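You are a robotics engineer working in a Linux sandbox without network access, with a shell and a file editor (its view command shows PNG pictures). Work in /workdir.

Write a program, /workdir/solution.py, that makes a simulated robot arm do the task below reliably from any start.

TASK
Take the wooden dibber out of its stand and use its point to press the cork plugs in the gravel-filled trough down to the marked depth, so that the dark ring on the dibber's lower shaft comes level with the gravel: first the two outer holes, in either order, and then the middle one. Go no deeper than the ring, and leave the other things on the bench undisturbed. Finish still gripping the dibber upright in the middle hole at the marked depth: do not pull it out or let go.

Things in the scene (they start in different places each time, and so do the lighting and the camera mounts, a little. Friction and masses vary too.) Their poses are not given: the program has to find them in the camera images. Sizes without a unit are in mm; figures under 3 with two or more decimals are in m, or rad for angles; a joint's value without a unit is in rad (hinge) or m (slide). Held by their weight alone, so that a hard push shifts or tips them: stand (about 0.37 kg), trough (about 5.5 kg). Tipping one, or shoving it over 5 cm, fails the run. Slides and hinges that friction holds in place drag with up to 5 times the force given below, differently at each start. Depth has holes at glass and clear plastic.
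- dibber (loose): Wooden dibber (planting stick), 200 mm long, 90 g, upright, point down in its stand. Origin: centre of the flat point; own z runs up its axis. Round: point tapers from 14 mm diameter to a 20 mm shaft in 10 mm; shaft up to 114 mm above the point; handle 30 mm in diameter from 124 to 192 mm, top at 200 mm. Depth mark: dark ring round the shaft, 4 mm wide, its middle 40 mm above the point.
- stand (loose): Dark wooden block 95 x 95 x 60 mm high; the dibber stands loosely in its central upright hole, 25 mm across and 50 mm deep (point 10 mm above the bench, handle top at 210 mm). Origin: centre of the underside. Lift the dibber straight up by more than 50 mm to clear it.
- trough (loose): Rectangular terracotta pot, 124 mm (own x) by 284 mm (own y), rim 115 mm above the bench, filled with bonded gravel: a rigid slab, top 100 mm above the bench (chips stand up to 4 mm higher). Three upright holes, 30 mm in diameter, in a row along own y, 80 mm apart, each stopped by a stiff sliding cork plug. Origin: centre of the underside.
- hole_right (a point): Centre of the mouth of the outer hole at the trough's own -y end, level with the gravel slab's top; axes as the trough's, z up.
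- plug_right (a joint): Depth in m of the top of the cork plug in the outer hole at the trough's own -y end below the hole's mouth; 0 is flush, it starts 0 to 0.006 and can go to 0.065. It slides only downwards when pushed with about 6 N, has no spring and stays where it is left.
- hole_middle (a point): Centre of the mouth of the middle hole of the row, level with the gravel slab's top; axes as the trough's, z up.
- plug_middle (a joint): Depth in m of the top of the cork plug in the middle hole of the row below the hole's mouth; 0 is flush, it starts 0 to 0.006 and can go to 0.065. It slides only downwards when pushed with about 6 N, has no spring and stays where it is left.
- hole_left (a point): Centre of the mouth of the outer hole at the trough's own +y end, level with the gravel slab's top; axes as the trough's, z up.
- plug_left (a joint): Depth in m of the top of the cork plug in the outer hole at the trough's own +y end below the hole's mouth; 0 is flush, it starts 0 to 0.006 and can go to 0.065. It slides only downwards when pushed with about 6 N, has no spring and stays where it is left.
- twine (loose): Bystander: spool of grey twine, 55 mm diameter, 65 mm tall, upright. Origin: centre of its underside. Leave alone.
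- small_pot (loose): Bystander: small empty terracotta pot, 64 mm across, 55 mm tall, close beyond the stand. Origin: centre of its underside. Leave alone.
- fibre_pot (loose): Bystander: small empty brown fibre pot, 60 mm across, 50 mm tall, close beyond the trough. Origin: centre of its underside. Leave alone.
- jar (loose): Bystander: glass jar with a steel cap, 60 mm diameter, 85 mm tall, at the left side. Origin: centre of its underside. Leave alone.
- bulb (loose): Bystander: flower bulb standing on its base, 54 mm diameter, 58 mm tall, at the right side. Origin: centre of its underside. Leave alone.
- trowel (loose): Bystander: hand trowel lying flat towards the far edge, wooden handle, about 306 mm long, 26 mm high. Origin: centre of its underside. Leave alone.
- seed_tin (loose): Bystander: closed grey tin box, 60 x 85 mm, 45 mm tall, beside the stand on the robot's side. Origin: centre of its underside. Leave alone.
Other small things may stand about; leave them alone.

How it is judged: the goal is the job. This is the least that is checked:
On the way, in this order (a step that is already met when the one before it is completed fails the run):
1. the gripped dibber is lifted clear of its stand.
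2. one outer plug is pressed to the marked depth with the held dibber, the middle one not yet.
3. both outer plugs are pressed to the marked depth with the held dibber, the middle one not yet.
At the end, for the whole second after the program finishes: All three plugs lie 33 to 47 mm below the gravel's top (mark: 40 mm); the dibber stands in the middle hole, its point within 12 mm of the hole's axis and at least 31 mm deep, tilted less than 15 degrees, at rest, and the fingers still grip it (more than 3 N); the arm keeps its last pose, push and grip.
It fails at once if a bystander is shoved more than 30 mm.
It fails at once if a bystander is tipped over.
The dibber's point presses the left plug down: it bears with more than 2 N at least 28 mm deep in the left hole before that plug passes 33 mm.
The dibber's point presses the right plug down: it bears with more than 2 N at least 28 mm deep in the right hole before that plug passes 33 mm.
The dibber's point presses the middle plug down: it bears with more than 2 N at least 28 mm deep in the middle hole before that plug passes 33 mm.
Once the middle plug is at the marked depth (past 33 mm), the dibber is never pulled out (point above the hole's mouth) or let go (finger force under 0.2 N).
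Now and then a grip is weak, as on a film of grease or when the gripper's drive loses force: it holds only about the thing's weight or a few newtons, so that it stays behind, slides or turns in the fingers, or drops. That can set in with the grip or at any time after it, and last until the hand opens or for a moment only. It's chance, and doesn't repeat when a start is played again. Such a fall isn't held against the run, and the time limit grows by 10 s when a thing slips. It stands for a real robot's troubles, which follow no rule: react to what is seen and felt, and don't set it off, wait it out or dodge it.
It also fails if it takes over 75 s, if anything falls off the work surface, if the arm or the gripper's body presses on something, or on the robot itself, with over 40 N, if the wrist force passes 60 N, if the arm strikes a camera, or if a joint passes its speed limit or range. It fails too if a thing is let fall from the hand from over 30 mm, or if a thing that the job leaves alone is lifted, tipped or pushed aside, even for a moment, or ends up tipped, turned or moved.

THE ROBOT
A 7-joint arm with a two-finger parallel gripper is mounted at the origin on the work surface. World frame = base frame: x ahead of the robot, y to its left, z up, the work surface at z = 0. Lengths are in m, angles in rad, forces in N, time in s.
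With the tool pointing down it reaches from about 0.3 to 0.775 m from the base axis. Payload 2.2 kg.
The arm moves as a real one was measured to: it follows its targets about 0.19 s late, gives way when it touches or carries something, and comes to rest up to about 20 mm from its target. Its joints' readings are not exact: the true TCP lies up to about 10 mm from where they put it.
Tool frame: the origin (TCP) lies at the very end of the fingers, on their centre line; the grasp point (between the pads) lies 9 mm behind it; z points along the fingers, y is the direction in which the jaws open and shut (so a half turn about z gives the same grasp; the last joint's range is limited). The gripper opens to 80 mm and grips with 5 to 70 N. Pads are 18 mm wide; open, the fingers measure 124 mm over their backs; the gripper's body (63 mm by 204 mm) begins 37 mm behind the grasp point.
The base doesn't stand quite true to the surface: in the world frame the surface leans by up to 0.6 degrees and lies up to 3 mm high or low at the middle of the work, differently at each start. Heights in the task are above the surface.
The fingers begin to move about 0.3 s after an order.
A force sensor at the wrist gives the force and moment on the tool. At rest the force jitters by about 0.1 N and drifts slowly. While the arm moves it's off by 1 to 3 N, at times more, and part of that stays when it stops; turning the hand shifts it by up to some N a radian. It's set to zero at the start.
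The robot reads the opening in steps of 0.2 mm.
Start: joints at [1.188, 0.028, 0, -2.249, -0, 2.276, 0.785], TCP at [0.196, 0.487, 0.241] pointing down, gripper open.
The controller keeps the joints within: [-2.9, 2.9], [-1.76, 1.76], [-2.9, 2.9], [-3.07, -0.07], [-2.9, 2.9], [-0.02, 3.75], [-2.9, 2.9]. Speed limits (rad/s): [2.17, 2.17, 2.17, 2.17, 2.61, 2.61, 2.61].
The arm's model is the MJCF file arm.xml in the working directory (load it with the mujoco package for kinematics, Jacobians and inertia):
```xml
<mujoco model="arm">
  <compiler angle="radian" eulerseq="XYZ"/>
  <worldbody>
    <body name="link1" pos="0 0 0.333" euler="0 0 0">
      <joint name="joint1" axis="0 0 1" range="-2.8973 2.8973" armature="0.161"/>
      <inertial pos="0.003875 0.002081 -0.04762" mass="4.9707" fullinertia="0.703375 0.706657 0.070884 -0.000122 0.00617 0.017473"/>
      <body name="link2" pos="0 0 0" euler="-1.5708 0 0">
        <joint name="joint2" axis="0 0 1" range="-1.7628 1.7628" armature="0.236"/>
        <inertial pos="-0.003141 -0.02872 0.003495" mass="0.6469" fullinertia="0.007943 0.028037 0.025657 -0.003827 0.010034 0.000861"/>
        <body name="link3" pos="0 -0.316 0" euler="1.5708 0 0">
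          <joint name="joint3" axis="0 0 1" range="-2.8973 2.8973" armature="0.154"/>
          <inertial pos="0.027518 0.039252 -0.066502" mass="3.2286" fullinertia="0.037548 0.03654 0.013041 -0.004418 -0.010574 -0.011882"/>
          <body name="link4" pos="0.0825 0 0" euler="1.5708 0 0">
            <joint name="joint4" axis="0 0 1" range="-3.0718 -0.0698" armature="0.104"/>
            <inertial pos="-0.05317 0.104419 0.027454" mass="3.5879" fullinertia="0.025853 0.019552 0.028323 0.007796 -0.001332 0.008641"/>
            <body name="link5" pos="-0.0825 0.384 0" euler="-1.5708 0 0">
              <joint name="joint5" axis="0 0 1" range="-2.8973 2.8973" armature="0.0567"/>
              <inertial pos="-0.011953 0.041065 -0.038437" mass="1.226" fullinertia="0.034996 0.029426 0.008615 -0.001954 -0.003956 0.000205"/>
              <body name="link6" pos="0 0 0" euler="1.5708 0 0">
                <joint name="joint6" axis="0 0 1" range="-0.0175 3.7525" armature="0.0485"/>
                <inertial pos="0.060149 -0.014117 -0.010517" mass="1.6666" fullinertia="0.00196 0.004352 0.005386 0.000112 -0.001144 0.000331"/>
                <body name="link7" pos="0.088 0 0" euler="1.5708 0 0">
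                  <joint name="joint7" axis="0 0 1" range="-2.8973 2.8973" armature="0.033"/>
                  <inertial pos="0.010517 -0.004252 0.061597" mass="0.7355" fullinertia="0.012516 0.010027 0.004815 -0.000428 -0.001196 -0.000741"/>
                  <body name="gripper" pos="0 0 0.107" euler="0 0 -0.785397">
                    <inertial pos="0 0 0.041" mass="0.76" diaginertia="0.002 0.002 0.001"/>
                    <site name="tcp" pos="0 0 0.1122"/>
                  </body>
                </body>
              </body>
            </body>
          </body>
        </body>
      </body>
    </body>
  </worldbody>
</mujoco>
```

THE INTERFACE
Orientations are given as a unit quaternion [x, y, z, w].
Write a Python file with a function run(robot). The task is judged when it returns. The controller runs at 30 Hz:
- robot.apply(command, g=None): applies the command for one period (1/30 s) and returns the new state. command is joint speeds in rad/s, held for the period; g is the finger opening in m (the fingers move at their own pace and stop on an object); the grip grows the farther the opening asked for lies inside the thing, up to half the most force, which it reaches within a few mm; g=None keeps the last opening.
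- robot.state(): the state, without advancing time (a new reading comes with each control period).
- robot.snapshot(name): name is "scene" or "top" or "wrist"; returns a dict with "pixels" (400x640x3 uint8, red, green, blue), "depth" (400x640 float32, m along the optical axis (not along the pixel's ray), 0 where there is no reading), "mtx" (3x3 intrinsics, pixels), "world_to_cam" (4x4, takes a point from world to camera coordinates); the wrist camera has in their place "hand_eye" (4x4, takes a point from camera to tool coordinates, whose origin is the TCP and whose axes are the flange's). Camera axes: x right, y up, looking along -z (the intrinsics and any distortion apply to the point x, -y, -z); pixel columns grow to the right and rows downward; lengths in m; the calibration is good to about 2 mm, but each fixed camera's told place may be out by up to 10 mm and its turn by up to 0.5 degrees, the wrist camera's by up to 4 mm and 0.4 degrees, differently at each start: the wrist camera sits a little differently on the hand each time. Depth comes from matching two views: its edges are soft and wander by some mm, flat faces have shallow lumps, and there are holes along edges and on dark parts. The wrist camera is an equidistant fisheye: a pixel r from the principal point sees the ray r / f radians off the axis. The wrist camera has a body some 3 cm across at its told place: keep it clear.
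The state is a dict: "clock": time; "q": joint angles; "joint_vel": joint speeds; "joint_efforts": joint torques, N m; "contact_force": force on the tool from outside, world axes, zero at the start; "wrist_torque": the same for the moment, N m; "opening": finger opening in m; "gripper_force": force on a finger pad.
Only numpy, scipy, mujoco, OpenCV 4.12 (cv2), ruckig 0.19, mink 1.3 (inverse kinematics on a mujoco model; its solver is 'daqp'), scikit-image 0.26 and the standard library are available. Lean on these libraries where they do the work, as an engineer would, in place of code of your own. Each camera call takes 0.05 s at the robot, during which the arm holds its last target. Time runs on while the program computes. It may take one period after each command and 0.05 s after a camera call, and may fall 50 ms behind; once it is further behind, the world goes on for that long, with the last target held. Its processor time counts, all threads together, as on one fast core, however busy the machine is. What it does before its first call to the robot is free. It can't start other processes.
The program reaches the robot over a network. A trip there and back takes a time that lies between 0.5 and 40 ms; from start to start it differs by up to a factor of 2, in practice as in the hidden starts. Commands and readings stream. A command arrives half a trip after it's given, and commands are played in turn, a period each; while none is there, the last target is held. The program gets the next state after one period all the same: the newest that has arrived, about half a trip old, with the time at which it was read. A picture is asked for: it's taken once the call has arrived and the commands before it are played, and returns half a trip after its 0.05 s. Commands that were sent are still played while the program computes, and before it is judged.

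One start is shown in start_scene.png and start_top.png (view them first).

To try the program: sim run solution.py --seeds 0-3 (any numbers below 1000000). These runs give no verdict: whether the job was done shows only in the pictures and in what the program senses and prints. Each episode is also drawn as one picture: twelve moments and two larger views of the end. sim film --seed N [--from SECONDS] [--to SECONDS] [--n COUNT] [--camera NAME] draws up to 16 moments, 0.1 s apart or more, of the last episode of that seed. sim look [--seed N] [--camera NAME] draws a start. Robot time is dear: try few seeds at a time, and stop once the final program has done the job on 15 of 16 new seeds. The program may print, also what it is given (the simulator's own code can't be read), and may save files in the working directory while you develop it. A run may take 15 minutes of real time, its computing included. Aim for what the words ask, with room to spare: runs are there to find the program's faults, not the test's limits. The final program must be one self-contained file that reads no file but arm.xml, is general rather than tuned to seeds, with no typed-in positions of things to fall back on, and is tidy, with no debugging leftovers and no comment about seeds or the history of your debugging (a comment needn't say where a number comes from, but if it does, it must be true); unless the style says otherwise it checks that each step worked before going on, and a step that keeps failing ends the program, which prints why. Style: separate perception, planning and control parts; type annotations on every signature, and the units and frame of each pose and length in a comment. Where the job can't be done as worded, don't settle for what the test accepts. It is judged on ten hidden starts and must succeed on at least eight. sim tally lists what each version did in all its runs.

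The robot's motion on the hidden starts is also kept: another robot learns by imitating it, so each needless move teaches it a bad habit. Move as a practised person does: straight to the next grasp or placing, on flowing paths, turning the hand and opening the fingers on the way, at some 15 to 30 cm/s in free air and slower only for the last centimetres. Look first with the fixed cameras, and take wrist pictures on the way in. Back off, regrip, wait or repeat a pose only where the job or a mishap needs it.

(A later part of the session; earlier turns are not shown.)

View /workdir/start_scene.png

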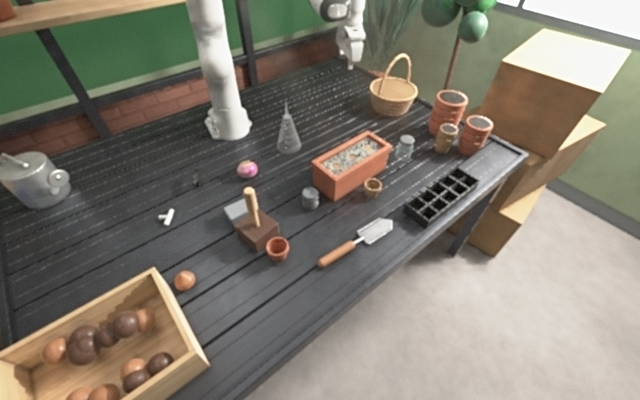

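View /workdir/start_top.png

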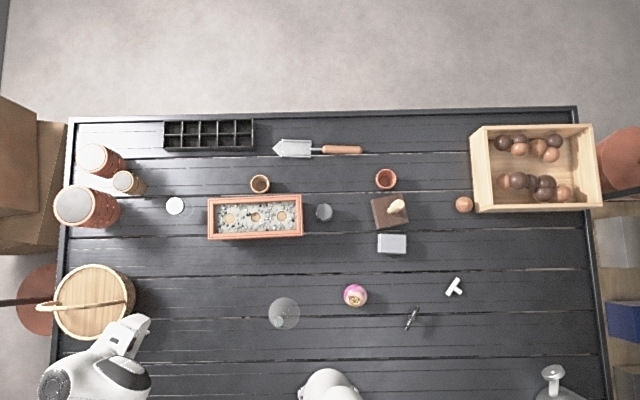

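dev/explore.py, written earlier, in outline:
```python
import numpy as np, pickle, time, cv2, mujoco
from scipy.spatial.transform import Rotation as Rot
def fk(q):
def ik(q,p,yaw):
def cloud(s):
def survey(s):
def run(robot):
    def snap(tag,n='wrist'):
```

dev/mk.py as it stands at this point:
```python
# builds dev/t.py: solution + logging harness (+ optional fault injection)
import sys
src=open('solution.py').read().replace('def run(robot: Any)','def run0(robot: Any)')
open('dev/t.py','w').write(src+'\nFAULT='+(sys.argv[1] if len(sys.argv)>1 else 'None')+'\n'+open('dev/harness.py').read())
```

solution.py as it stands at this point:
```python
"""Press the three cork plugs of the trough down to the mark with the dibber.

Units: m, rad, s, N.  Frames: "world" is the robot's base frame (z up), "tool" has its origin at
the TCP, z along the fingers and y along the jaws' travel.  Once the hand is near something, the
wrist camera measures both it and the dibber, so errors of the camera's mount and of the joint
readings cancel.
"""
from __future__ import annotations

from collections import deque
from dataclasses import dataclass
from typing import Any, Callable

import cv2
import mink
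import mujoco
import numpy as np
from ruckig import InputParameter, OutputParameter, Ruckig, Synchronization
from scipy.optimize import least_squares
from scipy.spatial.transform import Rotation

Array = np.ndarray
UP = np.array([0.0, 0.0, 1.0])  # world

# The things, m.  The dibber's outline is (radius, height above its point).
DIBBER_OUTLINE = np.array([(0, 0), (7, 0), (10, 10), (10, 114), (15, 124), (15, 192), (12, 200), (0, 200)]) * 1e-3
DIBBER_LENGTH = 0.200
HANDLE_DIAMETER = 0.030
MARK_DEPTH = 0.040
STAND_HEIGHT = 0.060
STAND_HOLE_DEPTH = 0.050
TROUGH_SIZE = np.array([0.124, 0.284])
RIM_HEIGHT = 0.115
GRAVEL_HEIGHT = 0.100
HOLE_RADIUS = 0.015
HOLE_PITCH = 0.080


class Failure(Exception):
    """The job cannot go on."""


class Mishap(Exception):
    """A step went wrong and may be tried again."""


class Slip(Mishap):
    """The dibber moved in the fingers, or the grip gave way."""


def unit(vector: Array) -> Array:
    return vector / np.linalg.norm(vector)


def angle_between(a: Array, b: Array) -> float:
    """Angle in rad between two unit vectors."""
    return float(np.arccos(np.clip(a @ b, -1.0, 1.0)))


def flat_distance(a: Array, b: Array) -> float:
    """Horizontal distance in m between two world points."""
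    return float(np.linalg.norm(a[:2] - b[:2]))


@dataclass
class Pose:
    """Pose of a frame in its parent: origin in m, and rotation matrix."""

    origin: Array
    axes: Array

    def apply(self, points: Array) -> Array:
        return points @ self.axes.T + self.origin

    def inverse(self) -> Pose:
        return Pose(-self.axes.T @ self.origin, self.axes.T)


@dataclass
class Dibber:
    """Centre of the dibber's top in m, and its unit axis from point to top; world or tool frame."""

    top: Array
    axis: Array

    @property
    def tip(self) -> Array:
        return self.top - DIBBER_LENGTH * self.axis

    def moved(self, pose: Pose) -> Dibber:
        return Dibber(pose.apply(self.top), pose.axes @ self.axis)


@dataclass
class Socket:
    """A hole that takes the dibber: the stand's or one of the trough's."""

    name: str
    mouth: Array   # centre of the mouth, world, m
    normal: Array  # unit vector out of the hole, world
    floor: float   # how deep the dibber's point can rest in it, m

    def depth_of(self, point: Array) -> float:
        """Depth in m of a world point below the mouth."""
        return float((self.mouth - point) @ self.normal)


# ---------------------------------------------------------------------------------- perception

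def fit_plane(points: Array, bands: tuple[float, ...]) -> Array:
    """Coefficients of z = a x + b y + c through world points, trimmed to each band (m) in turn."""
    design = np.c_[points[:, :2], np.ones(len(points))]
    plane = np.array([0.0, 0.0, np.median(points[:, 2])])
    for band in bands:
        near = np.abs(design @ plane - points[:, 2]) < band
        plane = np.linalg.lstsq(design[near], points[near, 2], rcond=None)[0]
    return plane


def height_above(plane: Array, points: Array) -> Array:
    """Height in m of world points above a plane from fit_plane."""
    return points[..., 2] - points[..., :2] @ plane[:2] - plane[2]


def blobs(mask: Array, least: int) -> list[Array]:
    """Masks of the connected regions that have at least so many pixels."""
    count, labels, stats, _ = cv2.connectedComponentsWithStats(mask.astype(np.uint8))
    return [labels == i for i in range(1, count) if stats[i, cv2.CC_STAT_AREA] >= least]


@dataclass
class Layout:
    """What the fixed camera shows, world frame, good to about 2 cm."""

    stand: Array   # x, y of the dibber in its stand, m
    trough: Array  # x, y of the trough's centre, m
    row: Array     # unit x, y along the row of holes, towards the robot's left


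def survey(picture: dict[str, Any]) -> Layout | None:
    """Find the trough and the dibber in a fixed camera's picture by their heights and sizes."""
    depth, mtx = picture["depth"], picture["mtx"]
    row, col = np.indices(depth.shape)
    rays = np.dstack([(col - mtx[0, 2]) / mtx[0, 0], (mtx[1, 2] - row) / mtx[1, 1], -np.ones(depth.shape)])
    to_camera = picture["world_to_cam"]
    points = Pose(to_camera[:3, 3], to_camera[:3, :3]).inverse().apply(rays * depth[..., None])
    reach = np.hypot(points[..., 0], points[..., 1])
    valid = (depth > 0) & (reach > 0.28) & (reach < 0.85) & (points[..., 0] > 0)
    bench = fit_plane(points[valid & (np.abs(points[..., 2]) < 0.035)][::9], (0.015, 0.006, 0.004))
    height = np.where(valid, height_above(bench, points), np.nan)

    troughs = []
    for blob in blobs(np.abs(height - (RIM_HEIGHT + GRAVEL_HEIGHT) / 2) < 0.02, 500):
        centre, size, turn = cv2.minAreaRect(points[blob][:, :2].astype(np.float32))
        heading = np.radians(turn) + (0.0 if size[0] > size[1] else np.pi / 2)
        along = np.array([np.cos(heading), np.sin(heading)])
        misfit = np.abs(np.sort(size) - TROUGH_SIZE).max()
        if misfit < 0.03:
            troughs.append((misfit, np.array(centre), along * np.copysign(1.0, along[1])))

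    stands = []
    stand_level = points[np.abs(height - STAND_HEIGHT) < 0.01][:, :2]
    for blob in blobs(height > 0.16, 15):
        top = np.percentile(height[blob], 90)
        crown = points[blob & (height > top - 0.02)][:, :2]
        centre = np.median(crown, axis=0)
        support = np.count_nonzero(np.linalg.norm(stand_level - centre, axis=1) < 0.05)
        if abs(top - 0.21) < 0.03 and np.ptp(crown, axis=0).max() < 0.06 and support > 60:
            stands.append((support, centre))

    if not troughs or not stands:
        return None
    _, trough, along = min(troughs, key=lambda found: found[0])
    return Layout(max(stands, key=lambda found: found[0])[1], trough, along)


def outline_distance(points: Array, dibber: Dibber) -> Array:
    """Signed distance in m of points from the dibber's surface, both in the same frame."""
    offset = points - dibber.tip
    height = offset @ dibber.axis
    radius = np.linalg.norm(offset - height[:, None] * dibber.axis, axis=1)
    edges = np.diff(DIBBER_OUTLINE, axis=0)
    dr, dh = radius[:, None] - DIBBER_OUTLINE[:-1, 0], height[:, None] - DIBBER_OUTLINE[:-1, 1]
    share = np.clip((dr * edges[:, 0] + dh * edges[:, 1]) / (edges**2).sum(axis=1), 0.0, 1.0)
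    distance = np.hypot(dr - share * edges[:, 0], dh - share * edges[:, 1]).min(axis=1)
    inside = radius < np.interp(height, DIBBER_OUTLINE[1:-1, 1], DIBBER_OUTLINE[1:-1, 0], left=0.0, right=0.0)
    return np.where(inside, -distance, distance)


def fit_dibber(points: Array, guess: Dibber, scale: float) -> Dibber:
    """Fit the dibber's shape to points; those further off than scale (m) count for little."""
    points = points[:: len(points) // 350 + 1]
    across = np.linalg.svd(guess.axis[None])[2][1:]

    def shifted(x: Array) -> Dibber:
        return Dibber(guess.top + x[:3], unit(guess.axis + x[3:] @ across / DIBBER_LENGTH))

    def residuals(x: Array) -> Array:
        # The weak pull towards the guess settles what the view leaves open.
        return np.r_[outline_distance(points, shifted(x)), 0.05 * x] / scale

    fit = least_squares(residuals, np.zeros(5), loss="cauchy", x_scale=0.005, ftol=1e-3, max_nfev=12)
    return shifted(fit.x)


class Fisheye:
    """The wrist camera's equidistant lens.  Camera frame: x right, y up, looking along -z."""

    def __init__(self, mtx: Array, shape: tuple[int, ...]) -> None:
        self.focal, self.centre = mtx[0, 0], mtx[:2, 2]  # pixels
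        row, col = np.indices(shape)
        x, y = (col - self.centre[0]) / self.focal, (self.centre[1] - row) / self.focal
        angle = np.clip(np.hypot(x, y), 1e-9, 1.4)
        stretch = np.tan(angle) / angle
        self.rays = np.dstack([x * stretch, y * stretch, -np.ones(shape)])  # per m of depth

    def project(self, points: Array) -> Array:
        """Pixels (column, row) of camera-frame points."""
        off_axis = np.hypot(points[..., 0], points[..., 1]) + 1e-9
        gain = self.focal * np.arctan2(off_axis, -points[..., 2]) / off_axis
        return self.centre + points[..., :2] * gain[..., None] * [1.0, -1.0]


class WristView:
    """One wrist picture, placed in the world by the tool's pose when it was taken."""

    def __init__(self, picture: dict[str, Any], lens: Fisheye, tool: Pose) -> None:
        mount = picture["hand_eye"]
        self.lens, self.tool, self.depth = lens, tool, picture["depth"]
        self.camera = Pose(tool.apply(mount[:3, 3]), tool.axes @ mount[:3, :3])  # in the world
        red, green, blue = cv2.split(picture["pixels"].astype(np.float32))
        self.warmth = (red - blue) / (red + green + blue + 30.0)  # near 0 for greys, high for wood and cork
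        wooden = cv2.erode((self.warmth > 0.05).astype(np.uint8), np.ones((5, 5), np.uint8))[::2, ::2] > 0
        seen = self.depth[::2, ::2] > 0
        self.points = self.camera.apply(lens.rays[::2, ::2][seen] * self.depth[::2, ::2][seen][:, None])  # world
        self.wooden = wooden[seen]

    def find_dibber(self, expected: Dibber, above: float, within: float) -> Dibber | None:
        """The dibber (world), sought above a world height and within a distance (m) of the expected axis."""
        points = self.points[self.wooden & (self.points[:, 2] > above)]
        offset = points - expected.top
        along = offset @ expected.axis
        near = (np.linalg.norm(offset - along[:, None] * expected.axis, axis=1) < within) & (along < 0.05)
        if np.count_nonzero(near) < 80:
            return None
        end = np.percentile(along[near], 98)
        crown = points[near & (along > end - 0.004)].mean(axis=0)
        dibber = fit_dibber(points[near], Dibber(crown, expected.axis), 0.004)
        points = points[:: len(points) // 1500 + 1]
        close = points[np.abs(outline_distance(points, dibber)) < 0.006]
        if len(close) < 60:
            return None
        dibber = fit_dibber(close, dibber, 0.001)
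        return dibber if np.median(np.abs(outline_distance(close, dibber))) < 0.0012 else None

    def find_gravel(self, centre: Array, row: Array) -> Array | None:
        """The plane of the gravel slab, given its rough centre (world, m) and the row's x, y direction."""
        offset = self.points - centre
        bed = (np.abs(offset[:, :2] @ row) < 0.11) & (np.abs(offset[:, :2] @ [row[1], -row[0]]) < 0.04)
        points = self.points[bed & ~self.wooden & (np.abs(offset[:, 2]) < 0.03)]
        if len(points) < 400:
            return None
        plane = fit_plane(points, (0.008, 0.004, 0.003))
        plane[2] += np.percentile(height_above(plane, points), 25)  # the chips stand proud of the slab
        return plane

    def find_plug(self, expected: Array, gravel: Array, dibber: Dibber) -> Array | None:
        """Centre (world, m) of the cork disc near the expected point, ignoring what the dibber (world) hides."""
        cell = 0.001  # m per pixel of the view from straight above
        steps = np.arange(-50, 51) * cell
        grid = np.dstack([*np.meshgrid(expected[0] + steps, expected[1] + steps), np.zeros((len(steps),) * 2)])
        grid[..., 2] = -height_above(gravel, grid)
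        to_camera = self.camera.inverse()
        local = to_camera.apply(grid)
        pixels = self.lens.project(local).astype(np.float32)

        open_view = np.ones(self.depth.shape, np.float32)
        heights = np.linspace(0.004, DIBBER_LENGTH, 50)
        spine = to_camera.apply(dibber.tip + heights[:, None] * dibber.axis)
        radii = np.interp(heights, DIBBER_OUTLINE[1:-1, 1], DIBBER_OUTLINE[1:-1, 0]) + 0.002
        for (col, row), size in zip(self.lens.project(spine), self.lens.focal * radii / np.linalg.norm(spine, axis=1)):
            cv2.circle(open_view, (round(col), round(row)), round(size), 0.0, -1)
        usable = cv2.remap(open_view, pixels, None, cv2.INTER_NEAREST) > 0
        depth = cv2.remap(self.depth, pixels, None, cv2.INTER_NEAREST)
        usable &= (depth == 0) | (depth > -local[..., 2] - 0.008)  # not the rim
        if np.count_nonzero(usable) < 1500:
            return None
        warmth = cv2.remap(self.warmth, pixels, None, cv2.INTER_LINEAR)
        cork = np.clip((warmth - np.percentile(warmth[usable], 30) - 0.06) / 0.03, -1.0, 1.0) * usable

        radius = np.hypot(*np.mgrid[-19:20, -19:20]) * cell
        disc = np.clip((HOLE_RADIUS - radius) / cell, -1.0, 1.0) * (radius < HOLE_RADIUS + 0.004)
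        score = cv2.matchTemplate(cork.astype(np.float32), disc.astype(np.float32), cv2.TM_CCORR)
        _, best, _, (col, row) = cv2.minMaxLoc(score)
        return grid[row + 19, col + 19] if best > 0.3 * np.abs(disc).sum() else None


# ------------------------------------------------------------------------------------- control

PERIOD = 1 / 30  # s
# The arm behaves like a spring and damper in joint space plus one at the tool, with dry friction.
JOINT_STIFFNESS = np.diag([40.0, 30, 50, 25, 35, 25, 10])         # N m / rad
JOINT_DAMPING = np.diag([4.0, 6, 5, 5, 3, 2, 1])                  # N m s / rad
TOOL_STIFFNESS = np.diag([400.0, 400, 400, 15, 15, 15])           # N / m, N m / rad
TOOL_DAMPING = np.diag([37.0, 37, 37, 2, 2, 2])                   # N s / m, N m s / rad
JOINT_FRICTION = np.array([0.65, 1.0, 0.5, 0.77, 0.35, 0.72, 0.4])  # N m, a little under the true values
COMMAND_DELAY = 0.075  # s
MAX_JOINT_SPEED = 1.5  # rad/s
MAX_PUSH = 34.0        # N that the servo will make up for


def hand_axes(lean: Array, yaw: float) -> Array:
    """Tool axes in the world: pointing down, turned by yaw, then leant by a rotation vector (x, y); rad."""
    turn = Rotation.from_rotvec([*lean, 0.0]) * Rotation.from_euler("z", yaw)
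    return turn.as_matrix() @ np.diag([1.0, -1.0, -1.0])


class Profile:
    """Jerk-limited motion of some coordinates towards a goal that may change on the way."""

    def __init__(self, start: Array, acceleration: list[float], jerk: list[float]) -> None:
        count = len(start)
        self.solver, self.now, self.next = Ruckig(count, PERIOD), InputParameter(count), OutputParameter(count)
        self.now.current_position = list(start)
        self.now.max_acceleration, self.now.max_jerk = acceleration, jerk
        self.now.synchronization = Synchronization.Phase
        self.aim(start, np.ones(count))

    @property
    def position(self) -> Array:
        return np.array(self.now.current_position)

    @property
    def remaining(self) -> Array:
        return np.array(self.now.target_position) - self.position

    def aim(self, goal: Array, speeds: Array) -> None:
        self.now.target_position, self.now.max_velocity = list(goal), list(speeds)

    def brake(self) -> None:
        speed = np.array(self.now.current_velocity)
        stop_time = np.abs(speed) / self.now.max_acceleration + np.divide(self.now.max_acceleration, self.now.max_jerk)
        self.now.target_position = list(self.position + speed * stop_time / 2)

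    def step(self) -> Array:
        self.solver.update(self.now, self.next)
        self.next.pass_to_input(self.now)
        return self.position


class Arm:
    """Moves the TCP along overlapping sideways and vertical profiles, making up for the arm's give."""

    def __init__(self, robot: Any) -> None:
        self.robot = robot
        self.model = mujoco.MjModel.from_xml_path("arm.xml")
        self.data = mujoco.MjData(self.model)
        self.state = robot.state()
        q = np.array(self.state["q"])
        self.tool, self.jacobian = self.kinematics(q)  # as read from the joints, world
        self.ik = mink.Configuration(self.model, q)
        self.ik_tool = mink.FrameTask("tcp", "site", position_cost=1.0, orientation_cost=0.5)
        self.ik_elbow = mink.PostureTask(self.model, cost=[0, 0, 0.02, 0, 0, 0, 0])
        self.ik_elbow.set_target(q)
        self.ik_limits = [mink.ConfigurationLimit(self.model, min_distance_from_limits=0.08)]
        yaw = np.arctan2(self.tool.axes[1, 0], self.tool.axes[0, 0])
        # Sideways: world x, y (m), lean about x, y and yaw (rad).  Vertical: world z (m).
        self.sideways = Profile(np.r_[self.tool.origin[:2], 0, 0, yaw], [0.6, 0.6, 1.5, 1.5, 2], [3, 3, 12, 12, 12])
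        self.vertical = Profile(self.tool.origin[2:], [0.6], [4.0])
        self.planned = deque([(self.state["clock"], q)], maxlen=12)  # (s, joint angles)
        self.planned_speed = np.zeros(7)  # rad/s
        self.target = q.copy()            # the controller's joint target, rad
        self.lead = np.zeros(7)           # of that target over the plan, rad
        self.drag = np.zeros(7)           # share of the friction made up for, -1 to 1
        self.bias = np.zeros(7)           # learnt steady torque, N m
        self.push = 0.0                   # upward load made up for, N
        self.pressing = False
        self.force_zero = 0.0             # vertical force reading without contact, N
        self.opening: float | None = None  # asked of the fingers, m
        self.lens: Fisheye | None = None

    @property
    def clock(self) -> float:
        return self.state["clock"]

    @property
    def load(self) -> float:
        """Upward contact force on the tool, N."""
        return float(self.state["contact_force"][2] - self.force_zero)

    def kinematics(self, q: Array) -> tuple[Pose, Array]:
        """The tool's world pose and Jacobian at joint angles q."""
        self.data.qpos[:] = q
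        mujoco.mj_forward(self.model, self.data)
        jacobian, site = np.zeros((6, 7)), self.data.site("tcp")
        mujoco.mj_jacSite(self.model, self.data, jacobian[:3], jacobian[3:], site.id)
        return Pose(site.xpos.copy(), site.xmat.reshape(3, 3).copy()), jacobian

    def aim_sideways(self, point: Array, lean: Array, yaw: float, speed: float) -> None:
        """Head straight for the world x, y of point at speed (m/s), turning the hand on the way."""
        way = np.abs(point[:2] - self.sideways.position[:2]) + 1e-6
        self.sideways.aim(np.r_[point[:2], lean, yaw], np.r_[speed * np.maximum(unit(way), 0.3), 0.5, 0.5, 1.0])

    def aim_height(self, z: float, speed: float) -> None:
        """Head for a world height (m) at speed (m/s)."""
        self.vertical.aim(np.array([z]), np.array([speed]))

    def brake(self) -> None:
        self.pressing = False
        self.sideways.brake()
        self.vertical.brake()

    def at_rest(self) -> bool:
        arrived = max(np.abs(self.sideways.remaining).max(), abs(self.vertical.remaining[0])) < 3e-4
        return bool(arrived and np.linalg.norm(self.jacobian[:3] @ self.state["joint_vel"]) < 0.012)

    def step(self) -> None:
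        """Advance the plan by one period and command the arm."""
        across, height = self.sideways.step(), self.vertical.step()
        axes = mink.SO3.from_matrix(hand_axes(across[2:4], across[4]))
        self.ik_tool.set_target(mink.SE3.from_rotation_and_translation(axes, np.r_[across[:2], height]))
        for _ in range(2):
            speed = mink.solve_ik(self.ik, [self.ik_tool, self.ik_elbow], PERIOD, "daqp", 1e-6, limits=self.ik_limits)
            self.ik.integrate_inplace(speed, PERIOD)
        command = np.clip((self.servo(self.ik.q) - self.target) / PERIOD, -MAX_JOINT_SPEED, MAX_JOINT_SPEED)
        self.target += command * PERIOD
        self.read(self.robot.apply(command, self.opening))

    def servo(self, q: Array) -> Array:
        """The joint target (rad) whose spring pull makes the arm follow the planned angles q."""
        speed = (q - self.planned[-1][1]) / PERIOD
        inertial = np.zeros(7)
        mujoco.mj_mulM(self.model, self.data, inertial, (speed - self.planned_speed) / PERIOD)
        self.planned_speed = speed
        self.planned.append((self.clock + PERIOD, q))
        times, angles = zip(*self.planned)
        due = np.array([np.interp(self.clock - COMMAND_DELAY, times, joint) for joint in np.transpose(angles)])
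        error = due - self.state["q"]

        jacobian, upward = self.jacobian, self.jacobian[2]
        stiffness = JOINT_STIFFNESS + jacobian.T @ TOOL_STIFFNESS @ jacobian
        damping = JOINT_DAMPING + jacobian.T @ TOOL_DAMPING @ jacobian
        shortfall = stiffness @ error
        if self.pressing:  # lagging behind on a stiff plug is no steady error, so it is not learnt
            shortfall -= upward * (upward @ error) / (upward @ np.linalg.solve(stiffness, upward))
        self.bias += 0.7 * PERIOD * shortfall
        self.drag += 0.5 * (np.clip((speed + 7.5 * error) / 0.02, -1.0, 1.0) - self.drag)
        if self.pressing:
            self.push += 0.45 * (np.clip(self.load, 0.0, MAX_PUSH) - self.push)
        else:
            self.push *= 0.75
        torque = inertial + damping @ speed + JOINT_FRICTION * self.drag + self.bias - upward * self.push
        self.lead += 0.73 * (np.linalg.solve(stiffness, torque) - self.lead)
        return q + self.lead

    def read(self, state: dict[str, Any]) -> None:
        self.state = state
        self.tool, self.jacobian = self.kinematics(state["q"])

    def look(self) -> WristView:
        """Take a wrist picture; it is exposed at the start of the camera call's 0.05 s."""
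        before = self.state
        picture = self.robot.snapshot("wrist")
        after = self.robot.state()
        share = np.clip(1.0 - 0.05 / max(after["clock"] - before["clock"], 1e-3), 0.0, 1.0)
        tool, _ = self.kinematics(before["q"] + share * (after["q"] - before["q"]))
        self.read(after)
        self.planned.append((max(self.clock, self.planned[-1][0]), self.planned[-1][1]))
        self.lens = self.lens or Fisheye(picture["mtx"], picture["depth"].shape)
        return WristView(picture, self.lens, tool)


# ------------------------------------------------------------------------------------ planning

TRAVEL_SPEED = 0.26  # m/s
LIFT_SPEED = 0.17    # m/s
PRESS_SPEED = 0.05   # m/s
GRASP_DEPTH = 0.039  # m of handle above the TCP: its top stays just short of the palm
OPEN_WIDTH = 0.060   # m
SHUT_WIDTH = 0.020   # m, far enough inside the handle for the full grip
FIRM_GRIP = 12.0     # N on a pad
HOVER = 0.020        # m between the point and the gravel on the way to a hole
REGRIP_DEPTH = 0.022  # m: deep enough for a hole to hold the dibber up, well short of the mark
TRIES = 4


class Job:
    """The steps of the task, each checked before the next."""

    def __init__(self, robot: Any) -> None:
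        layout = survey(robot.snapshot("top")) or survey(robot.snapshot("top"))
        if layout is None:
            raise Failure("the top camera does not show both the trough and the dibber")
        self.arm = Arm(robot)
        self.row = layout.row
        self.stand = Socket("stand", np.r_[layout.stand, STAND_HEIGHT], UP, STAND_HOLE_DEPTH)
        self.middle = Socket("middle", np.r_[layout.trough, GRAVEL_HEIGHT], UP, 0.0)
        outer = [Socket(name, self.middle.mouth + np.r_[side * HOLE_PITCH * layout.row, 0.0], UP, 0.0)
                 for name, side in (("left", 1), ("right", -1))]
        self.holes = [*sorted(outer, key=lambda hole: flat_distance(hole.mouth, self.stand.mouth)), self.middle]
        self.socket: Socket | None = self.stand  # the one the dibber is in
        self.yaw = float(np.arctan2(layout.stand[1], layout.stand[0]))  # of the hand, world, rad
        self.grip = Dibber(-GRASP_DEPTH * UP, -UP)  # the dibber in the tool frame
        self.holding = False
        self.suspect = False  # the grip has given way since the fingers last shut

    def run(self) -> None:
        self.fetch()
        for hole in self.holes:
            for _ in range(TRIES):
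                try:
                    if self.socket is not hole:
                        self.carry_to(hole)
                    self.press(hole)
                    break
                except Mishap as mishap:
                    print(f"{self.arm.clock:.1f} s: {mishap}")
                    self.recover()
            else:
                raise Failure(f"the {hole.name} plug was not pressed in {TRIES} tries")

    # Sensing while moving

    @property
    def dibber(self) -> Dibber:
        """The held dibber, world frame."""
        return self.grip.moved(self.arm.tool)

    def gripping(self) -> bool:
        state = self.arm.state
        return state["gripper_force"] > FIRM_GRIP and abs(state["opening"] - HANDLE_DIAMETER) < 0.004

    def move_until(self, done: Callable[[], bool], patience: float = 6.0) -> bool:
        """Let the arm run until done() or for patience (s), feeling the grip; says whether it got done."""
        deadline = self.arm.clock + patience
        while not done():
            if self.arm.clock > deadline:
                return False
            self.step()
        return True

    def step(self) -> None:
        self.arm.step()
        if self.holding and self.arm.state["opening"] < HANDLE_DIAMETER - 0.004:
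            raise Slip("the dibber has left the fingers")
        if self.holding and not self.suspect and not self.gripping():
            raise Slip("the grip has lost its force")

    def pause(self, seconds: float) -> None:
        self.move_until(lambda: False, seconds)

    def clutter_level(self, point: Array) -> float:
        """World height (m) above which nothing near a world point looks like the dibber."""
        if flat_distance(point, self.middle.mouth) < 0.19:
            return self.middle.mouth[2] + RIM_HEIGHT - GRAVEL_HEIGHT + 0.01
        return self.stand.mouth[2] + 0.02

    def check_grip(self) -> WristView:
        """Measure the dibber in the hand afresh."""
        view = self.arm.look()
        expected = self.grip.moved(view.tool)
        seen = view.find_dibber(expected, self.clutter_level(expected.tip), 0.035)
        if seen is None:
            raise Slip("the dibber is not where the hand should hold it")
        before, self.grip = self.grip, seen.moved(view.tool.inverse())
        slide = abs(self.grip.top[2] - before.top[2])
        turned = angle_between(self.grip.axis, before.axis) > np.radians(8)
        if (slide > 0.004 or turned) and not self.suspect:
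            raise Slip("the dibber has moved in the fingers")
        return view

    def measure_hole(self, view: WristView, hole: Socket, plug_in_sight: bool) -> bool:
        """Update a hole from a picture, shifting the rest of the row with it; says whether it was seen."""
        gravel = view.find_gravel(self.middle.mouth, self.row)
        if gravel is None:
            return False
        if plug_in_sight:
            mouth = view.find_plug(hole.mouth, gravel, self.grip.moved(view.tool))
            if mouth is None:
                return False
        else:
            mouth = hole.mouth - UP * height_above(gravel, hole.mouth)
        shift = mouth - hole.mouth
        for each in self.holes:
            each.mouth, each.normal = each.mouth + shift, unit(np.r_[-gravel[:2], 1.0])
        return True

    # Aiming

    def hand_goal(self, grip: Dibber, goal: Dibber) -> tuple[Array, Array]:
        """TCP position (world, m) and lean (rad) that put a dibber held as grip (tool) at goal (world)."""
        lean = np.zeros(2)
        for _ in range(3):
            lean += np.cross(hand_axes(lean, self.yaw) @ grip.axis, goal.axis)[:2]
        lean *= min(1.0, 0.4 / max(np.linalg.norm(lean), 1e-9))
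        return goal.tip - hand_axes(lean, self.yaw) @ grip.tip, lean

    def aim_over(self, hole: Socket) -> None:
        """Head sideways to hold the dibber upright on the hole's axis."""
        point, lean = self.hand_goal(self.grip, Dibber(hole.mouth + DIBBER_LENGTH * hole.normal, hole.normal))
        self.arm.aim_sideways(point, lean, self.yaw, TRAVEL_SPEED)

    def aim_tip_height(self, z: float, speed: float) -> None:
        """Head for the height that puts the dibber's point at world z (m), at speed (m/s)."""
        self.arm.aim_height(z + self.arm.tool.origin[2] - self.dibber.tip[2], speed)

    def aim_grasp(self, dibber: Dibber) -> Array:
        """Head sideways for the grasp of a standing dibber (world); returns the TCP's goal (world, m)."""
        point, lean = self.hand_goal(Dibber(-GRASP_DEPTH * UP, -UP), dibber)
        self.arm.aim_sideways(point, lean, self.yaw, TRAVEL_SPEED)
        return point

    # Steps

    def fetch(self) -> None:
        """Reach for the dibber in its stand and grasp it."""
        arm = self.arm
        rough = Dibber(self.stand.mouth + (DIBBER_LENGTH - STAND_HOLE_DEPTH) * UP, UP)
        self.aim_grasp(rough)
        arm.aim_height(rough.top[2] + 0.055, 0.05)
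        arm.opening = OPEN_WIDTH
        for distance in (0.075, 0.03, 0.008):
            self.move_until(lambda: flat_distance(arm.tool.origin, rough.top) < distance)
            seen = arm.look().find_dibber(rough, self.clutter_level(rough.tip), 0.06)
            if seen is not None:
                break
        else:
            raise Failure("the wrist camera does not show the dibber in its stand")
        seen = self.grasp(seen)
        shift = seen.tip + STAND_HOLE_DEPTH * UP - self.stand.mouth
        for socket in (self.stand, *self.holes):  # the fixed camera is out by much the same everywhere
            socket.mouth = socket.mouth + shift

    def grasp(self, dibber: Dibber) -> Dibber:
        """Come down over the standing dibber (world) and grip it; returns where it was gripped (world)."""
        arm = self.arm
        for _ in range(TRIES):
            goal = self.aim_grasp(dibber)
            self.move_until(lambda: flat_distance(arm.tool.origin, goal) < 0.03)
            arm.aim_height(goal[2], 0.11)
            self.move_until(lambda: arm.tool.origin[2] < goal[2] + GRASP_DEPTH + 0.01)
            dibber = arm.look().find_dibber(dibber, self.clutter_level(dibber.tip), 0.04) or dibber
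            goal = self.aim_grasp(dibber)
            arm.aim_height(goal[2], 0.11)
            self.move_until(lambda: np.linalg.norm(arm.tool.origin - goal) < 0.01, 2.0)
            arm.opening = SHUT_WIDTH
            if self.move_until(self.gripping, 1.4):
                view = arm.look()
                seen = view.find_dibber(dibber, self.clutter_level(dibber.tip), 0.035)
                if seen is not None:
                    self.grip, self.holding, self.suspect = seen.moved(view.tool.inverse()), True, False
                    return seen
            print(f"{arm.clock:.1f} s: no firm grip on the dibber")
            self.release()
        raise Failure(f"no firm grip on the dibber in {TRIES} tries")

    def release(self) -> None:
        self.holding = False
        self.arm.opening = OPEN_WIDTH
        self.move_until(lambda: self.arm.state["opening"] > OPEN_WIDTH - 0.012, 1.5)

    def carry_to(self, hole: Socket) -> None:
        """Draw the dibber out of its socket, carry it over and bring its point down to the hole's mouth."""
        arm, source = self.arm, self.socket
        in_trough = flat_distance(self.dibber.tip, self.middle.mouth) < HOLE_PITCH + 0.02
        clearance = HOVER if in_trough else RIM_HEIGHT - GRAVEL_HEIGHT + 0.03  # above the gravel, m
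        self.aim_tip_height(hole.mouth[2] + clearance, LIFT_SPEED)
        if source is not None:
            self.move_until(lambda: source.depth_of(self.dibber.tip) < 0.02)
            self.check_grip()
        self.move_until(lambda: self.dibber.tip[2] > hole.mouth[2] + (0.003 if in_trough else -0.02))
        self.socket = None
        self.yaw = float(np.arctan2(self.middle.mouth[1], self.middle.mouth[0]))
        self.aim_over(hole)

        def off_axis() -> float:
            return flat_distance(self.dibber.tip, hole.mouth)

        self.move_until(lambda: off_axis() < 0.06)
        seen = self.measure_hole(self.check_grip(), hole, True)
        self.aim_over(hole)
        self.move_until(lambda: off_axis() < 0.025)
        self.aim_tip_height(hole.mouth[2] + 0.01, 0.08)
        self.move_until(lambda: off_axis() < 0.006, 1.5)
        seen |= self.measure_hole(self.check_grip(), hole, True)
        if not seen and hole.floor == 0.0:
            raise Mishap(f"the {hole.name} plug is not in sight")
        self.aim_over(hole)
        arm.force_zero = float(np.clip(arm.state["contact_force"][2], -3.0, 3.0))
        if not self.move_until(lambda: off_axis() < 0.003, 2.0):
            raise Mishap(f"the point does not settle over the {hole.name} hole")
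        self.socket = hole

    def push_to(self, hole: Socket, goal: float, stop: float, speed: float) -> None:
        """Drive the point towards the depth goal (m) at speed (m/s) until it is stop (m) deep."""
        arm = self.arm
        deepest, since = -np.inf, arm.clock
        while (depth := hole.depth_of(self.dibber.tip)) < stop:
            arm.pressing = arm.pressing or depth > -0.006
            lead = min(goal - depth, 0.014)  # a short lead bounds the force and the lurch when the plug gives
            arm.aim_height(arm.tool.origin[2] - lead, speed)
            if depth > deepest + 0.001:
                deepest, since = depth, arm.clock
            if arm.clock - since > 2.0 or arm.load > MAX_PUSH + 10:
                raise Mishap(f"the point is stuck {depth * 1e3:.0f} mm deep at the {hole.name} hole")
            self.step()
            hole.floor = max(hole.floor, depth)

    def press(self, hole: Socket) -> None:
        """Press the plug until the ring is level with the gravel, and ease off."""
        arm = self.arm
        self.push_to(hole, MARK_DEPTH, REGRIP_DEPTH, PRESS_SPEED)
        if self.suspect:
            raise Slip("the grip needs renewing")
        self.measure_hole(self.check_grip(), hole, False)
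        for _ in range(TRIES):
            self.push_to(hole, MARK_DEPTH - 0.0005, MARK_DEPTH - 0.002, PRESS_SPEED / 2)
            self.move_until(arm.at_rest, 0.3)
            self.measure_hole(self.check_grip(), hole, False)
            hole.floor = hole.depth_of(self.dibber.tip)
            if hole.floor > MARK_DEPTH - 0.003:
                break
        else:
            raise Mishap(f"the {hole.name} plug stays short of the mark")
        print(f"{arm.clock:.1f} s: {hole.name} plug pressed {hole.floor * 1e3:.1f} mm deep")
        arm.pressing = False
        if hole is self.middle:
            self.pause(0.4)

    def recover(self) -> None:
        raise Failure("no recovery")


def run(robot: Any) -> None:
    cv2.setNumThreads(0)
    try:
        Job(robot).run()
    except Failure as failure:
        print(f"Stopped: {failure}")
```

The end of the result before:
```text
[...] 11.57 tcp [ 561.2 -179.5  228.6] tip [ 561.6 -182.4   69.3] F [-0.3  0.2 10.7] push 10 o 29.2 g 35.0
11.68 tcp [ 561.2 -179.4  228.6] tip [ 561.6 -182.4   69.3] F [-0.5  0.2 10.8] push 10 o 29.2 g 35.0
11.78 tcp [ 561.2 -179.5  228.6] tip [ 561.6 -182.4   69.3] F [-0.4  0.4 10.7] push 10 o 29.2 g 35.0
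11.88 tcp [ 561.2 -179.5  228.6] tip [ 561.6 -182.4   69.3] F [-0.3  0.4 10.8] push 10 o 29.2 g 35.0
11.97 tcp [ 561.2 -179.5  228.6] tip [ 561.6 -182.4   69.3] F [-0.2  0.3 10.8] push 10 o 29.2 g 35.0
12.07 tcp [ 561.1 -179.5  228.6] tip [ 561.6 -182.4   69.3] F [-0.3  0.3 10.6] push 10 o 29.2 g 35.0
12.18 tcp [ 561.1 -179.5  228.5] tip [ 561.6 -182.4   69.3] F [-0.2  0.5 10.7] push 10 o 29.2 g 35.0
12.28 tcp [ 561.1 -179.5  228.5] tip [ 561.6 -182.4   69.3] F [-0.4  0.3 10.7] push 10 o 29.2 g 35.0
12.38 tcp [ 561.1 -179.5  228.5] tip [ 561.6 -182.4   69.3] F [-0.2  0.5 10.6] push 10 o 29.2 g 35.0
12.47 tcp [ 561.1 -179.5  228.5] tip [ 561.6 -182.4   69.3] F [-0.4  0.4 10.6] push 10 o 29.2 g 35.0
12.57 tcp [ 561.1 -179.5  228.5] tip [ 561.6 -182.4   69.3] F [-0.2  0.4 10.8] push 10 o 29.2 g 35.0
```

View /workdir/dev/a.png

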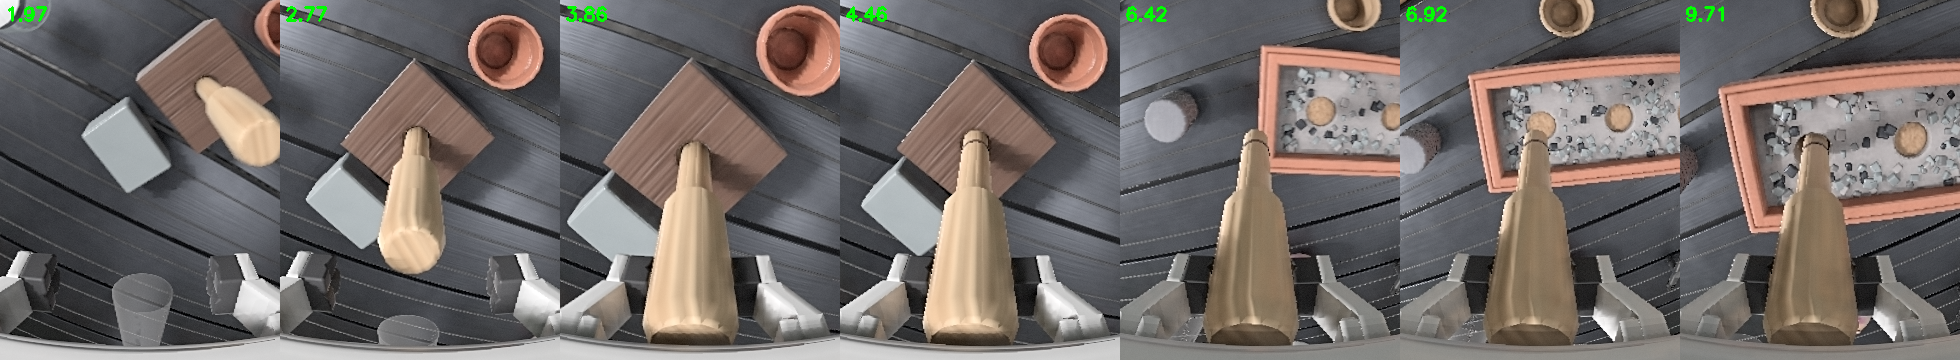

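```bash
cd /workdir; cat > dev/id3.py <<'E'
import numpy as np,pickle,glob,sys,mujoco
sys.path.insert(0,'dev')
from explore import fk,Rot,m,d
from scipy.signal import savgol_filter
np.set_printoptions(precision=2,suppress=True,linewidth=200)
Kq=np.array([40,30,50,25,35,25,10.]);Dq=np.array([4,6,5,5,3,2,1.]);Kx=np.array([400]*3+[15]*3);Dx=np.array([37]*3+[2]*3)
for f in sys.argv[1:]:
  L=pickle.load(open(f,'rb'))['log'];g=lambda k:np.array([l[k] for l in L])
  t,q,v,tau=g('clock'),g('q'),g('joint_vel'),g('joint_efforts');F=np.c_[g('contact_force'),g('wrist_torque')];qc=np.array([1.188,.028,0,-2.249,0,2.276,.785])+np.cumsum(g('cmd'),0)/30
  a=np.gradient(savgol_filter(v,5,2,axis=0),t,axis=0);r=[];u=[]
  for i in range(len(L)):
    J=fk(q[i])[2];d.qvel[:]=0;mujoco.mj_forward(m,d);G=d.qfrc_bias.copy();d.qvel[:]=v[i];mujoco.mj_forward(m,d);M=np.zeros(7);mujoco.mj_mulM(m,d,M,a[i]);r.append(tau[i]-M-d.qfrc_bias+J.T@F[i])
    e=(qc[max(i-2,0)]+qc[max(i-3,0)])/2-q[i];u.append(tau[i]-G-(Kq*e-Dq*v[i]+J.T@(Kx*(J@e)-Dx*(J@v[i]))))
  r=np.array(r);u=np.array(u);free=F[:,2]<2
  md=lambda x:np.median(x) if len(x)>4 else np.nan
  P=np.array([md(r[(v[:,j]>.01)&free,j]) for j in range(7)]);N=np.array([md(r[(v[:,j]<-.01)&free,j]) for j in range(7)])
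  print('fric',(P-N)/2,'bias',(P+N)/2,'\n  learnt',g('bias')[200],'ctl resid free',np.median(u[free],0),'load',np.median(u[F[:,2]>8],0))
E
python dev/id3.py dev/r_*.pkl
```

```text
fric [0.57 1.02  nan 0.86  nan 0.83 0.45] bias [-0.27 -1.21   nan  0.38   nan -0.08 -0.  ] 
  learnt [-0.08 -1.28  0.07  0.35 -0.14 -0.1  -0.02] ctl resid free [-0.07 -0.18 -0.01 -0.13  0.04 -0.06 -0.01] load [ 0.16 -0.42  0.18  0.18 -0.01  0.17 -0.  ]
fric [0.6  1.04  nan 0.85 0.74 0.83 0.45] bias [ 0.01 -1.     nan  0.28  0.22 -0.24 -0.  ] 
  learnt [ 0.29 -1.51  0.44  0.51  0.2  -0.11 -0.02] ctl resid free [ 0.23  0.13  0.05 -0.13  0.04 -0.08 -0.01] load [ 0.29 -0.01  0.34  0.31  0.1   0.16 -0.  ]
fric [ nan 1.13  nan 0.75  nan 0.92 0.47] bias [  nan -1.53   nan  0.83   nan  0.08 -0.01] 
  learnt [ 0.15 -1.69  0.18  0.76  0.13 -0.    0.  ] ctl resid free [-0.33 -0.01 -0.2  -0.1   0.05 -0.12  0.01] load [ 0.04 -0.16  0.13  0.25  0.06  0.15 -0.  ]
fric [ nan 1.13  nan 0.9  0.82 0.85 0.46] bias [  nan -1.37   nan  0.4   0.27 -0.11 -0.01] 
  learnt [-0.09 -1.7   0.06  0.85  0.36  0.04  0.04] ctl resid free [-0.08 -0.06 -0.37 -0.24  0.05 -0.14 -0.01] load [ 0.   -0.28  0.08  0.37  0.07  0.27 -0.  ]
```

```bash
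cd /workdir; cat > dev/ed1.py <<'E'
s=open('solution.py').read()
def rep(a,b):
    global s
    assert s.count(a)==1,(s.count(a),a);s=s.replace(a,b)
def between(a,b,new):
    global s
    i=s.index(a);j=s.index(b,i);s=s[:i]+new+s[j:]
rep("[0.65, 1.0, 0.5, 0.77, 0.35, 0.72, 0.4]","[0.55, 0.97, 0.55, 0.77, 0.7, 0.76, 0.41]")
rep("        self.bias += 0.7 * PERIOD * shortfall\n","""        learning_rate = np.interp(np.linalg.norm(jacobian[:3] @ speed), [0.06, 0.15], [1.6, 0.7])  # 1/s by m/s
        self.bias += learning_rate * PERIOD * shortfall
""")
rep("""        else:
            self.push *= 0.75
""","""        else:
            self.push *= 0.7
""")
rep("""    @property
    def load(self) -> float:
        \"\"\"Upward contact force on the tool, N.\"\"\"
        return float(self.state["contact_force"][2] - self.force_zero)
""","""    @property
    def load(self) -> float:
        \"\"\"Upward contact force on the tool, N; the dibber's weight of under 1 N is neglected.\"\"\"
        return float(self.state["contact_force"][2])

    @property
    def velocity(self) -> Array:
        \"\"\"Of the TCP, world, m/s.\"\"\"
        return self.jacobian[:3] @ self.state["joint_vel"]
""")
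rep("        self.force_zero = 0.0             # vertical force reading without contact, N\n","")
rep("""np.linalg.norm(self.jacobian[:3] @ self.state["joint_vel"])""","np.linalg.norm(self.velocity)")
rep("""        arm.force_zero = float(np.clip(arm.state["contact_force"][2], -3.0, 3.0))
""","")
rep("off_axis() < 0.003, 2.0","off_axis() < 0.0035, 2.5")
rep("REGRIP_DEPTH = 0.022  # m: deep enough for a hole to hold the dibber up, well short of the mark",
"REGRIP_DEPTH = 0.019  # m: deep enough for a hole to hold the dibber up, well short of the mark\nLAST_REGRIP_DEPTH = 0.031  # m: any deeper in the middle hole, the dibber must not be let go")
rep("""                except Mishap as mishap:
                    print(f"{self.arm.clock:.1f} s: {mishap}")
                    self.recover()
""","""                except Slip as slip:
                    print(f"{self.arm.clock:.1f} s: {slip}")
                    self.recover_grip()
                except Mishap as mishap:
                    print(f"{self.arm.clock:.1f} s: {mishap}")
                    self.arm.brake()
                    if hole.floor < REGRIP_DEPTH:  # the point may have missed: lift it and aim afresh
                        self.socket = None
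""")
between("    def grasp(self","    def carry_to",'''    def grasp(self, dibber: Dibber) -> Dibber:
        """Come down over the standing dibber (world) and grip it; returns where it was gripped (world)."""
        arm = self.arm
        for _ in range(TRIES):
            if arm.tool.origin[2] < dibber.top[2] + 0.01 and flat_distance(arm.tool.origin, dibber.top) > 0.015:
                arm.aim_height(dibber.top[2] + 0.03, LIFT_SPEED)
                self.move_until(lambda: arm.tool.origin[2] > dibber.top[2] + 0.01)
            goal = self.aim_grasp(dibber)
            self.move_until(lambda: flat_distance(arm.tool.origin, goal) < 0.03)
            arm.aim_height(goal[2], REACH_SPEED)
            self.move_until(lambda: arm.tool.origin[2] < dibber.top[2] + 0.01)
            dibber = arm.look().find_dibber(dibber, self.clutter_level(dibber.tip), 0.04) or dibber
            if gripped := self.shut_on(dibber):
                return gripped
            self.release()
        raise Failure(f"no firm grip on the dibber in {TRIES} tries")

    def shut_on(self, dibber: Dibber) -> Dibber | None:
        """Finish the reach for a dibber (world) and shut the fingers; returns it as gripped (world), if it is."""
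        arm = self.arm
        goal = self.aim_grasp(dibber)
        arm.aim_height(goal[2], REACH_SPEED)
        self.move_until(lambda: np.linalg.norm(arm.tool.origin - goal) < 0.012, 2.0)
        arm.opening = SHUT_WIDTH
        self.pause(FINGER_DELAY)
        if self.move_until(self.gripping, 1.0):
            view = arm.look()
            if seen := view.find_dibber(dibber, self.clutter_level(dibber.tip), 0.035):
                self.grip, self.holding, self.suspect = seen.moved(view.tool.inverse()), True, False
                return seen
        print(f"{arm.clock:.1f} s: no firm grip on the dibber")
        return None

    def release(self) -> None:
        self.holding = False
        self.arm.opening = OPEN_WIDTH
        self.move_until(lambda: self.arm.state["opening"] > OPEN_WIDTH - 0.012, 1.5)

''')
rep("PRESS_SPEED = 0.05   # m/s\n","REACH_SPEED = 0.11   # m/s\nPRESS_SPEED = 0.05   # m/s\nFINGER_DELAY = 0.3   # s\n")
between("    def push_to(","def run(robot",'''    def push_to(self, hole: Socket, goal: float) -> None:
        """Drive the point down, slower near the mark, until the arm's delay will carry it to the depth goal (m)."""
        arm = self.arm
        deepest, since = -np.inf, arm.clock
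        while (depth := hole.depth_of(self.dibber.tip)) - COMMAND_DELAY * arm.velocity[2] < goal:
            arm.pressing = arm.pressing or depth > -0.006
            speed = np.clip(3.0 * (MARK_DEPTH - depth), 0.02, PRESS_SPEED)
            lead = min(0.014, MARK_DEPTH + 0.007 - depth)  # a short lead bounds the lurch when the plug gives
            arm.aim_height(arm.tool.origin[2] - lead, speed)
            if depth > deepest + 0.001:
                deepest, since = depth, arm.clock
            if arm.clock - since > 2.0 or arm.load > MAX_PUSH + 10:
                self.ease_off()
                raise Mishap(f"the point is stuck {depth * 1e3:.0f} mm deep at the {hole.name} hole")
            self.step()

    def ease_off(self) -> None:
        """Stop pushing and stay at the present height."""
        self.arm.pressing = False
        self.arm.aim_height(self.arm.tool.origin[2] + COMMAND_DELAY * self.arm.velocity[2], REACH_SPEED)

    def gauge(self, hole: Socket) -> None:
        """Measure in one picture how far the point has pressed the plug below the gravel."""
        if not self.measure_hole(self.check_grip(), hole, False):
            raise Mishap("the gravel is not in sight")
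        hole.floor = max(hole.depth_of(self.dibber.tip), 0.0)

    def press(self, hole: Socket) -> None:
        """Press the plug until the ring is level with the gravel, and ease off."""
        self.push_to(hole, REGRIP_DEPTH)
        self.gauge(hole)
        if self.suspect and self.may_let_go():
            raise Slip("the grip is renewed now that the hole holds the dibber")
        for _ in range(TRIES):
            self.push_to(hole, MARK_DEPTH - 0.0005)
            self.ease_off()
            self.pause(0.12)
            self.gauge(hole)
            if hole.floor > MARK_DEPTH - 0.0025:
                print(f"{self.arm.clock:.1f} s: {hole.name} plug pressed {hole.floor * 1e3:.1f} mm deep")
                return
        raise Mishap(f"the {hole.name} plug stays short of the mark")

    # Recovery

    def may_let_go(self) -> bool:
        return self.middle.floor < LAST_REGRIP_DEPTH

    def recover_grip(self) -> None:
        """After a slip, stop and grip anew if something holds the dibber up; otherwise go on to the hole."""
        arm, socket = self.arm, self.socket
        was_pressing = arm.pressing
        arm.brake()
        if was_pressing:
            self.ease_off()
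        self.holding, self.suspect = False, True
        self.move_until(arm.at_rest, 0.8)
        view = arm.look()
        seen = view.find_dibber(self.grip.moved(view.tool), self.clutter_level(self.dibber.tip), 0.05)
        if seen is None or arm.state["opening"] < HANDLE_DIAMETER - 0.004:
            self.retrieve()
            return
        self.grip, self.holding = seen.moved(view.tool.inverse()), True
        if socket is not None and flat_distance(seen.tip, socket.mouth) < HOLE_RADIUS:
            socket.floor = max(socket.floor, socket.depth_of(seen.tip))
            if socket.floor > REGRIP_DEPTH - 0.004 and self.may_let_go():
                self.regrip(socket.mouth[2] - socket.floor)
        elif self.over_gravel() and self.middle.depth_of(seen.tip) > -0.006:
            self.socket = None
            self.regrip(seen.tip[2])

    def regrip(self, floor: float) -> None:
        """Set the point down at a world height (m), open the fingers briefly and shut them on the usual place."""
        arm = self.arm
        self.holding = False
        if self.dibber.tip[2] > floor + 0.003:
            self.aim_tip_height(floor + 0.001, REACH_SPEED)
            self.move_until(arm.at_rest, 1.5)
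        dibber = arm.look().find_dibber(self.dibber, self.clutter_level(self.dibber.tip), 0.04) or self.dibber
        arm.opening = HANDLE_DIAMETER + 0.014
        self.pause(FINGER_DELAY - 0.05)
        if not self.shut_on(dibber):
            self.retrieve()

    def retrieve(self) -> None:
        """Find the dibber where it was left standing and grasp it again."""
        if not self.may_let_go():
            raise Failure("the dibber was lost at the mark in the middle hole")
        self.release()
        view = self.arm.look()
        for socket in sorted((self.stand, *self.holes), key=lambda s: flat_distance(s.mouth, self.dibber.tip)):
            upright = Dibber(socket.mouth + (DIBBER_LENGTH - socket.floor) * UP, UP)
            seen = view.find_dibber(upright, self.clutter_level(socket.mouth), 0.08)
            if seen is not None and angle_between(seen.axis, UP) < 0.45:
                self.socket = socket if flat_distance(seen.tip, socket.mouth) < HOLE_RADIUS + 0.005 else None
                self.grasp(seen)
                return
        raise Failure("the dibber has fallen over")


''')
rep("""        in_trough = flat_distance(self.dibber.tip, self.middle.mouth) < HOLE_PITCH + 0.02
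""","        in_trough = self.over_gravel()\n")
rep("    def gripping(self)",'''    def over_gravel(self) -> bool:
        offset = (self.dibber.tip - self.middle.mouth)[:2]
        return bool(abs(offset @ self.row) < HOLE_PITCH + 0.03 and abs(offset @ [self.row[1], -self.row[0]]) < 0.035)

    def gripping(self)''')
rep("""tries")

    # Sensing""","""tries")
        self.holding = False
        self.pause(0.3)
        print("Done." if self.gripping() else "All plugs are down, but the grip is not firm.")

    # Sensing""")
open('solution.py','w').write(s)
E
python dev/ed1.py; rm dev/r_*; python dev/mk.py; sim run dev/t.py --seeds 4-7
```

```text
seed 4: ran (18.82 s, 0.05 s of it while the program computed)
  peaks (forces smoothed over 0.04 s; joint_speed as a share of its limit): {'wrist_N': 12.09, 'joint_speed': 0.25}
  printed:
    9.3 s: left plug pressed 41.5 mm deep
    13.4 s: right plug pressed 41.6 mm deep
    17.2 s: middle plug pressed 41.0 mm deep
    Done.
    end force [-0.3  1.   2.3] grip 34.9 open 0.029232
    /workdir/dev/r_6104122850.pkl
seed 5: ran (21.18 s, 0.05 s of it while the program computed)
  peaks (forces smoothed over 0.04 s; joint_speed as a share of its limit): {'wrist_N': 11.81, 'joint_speed': 0.31}
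  printed:
    8.1 s: the grip has lost its force
    9.9 s: the grip is renewed now that the hole holds the dibber
    12.2 s: right plug pressed 42.9 mm deep
    16.0 s: left plug pressed 41.4 mm deep
    19.5 s: middle plug pressed 41.8 mm deep
    Done.
    end force [0.1 0.4 0.9] grip 35.0 open 0.029232
    /workdir/dev/r_6117754550.pkl
seed 6: ran (16.47 s, 0.19 s of it while the program computed)
  peaks (forces smoothed over 0.04 s; joint_speed as a share of its limit): {'wrist_N': 11.77, 'joint_speed': 0.25}
  printed:
    8.6 s: the dibber is not where the hand should hold it
    10.5 s: no firm grip on the dibber
    11.8 s: no firm grip on the dibber
    13.2 s: no firm grip on the dibber
    14.5 s: no firm grip on the dibber
    Stopped: no firm grip on the dibber in 4 tries
    end force [ 0.2 -0.9  0.2] grip 0.0 open 0.05075
    /workdir/dev/r_6099424935.pkl
seed 7: ran (19.44 s, 0.05 s of it while the program computed)
  peaks (forces smoothed over 0.04 s; joint_speed as a share of its limit): {'wrist_N': 11.86, 'joint_speed': 0.32}
  printed:
    10.5 s: right plug pressed 41.3 mm deep
    14.3 s: left plug pressed 41.2 mm deep
    17.8 s: middle plug pressed 40.9 mm deep
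    Done.
    end force [-0.5 -0.7  2.3] grip 35.0 open 0.029232
    /workdir/dev/r_6106555694.pkl
seed 4 drawn, picture: /workdir/pics/film_14_4.png
seed 5 drawn, picture: /workdir/pics/film_14_5.png
seed 6 drawn, picture: /workdir/pics/film_14_6.png
seed 7 drawn, picture: /workdir/pics/film_14_7.png
4 run
```

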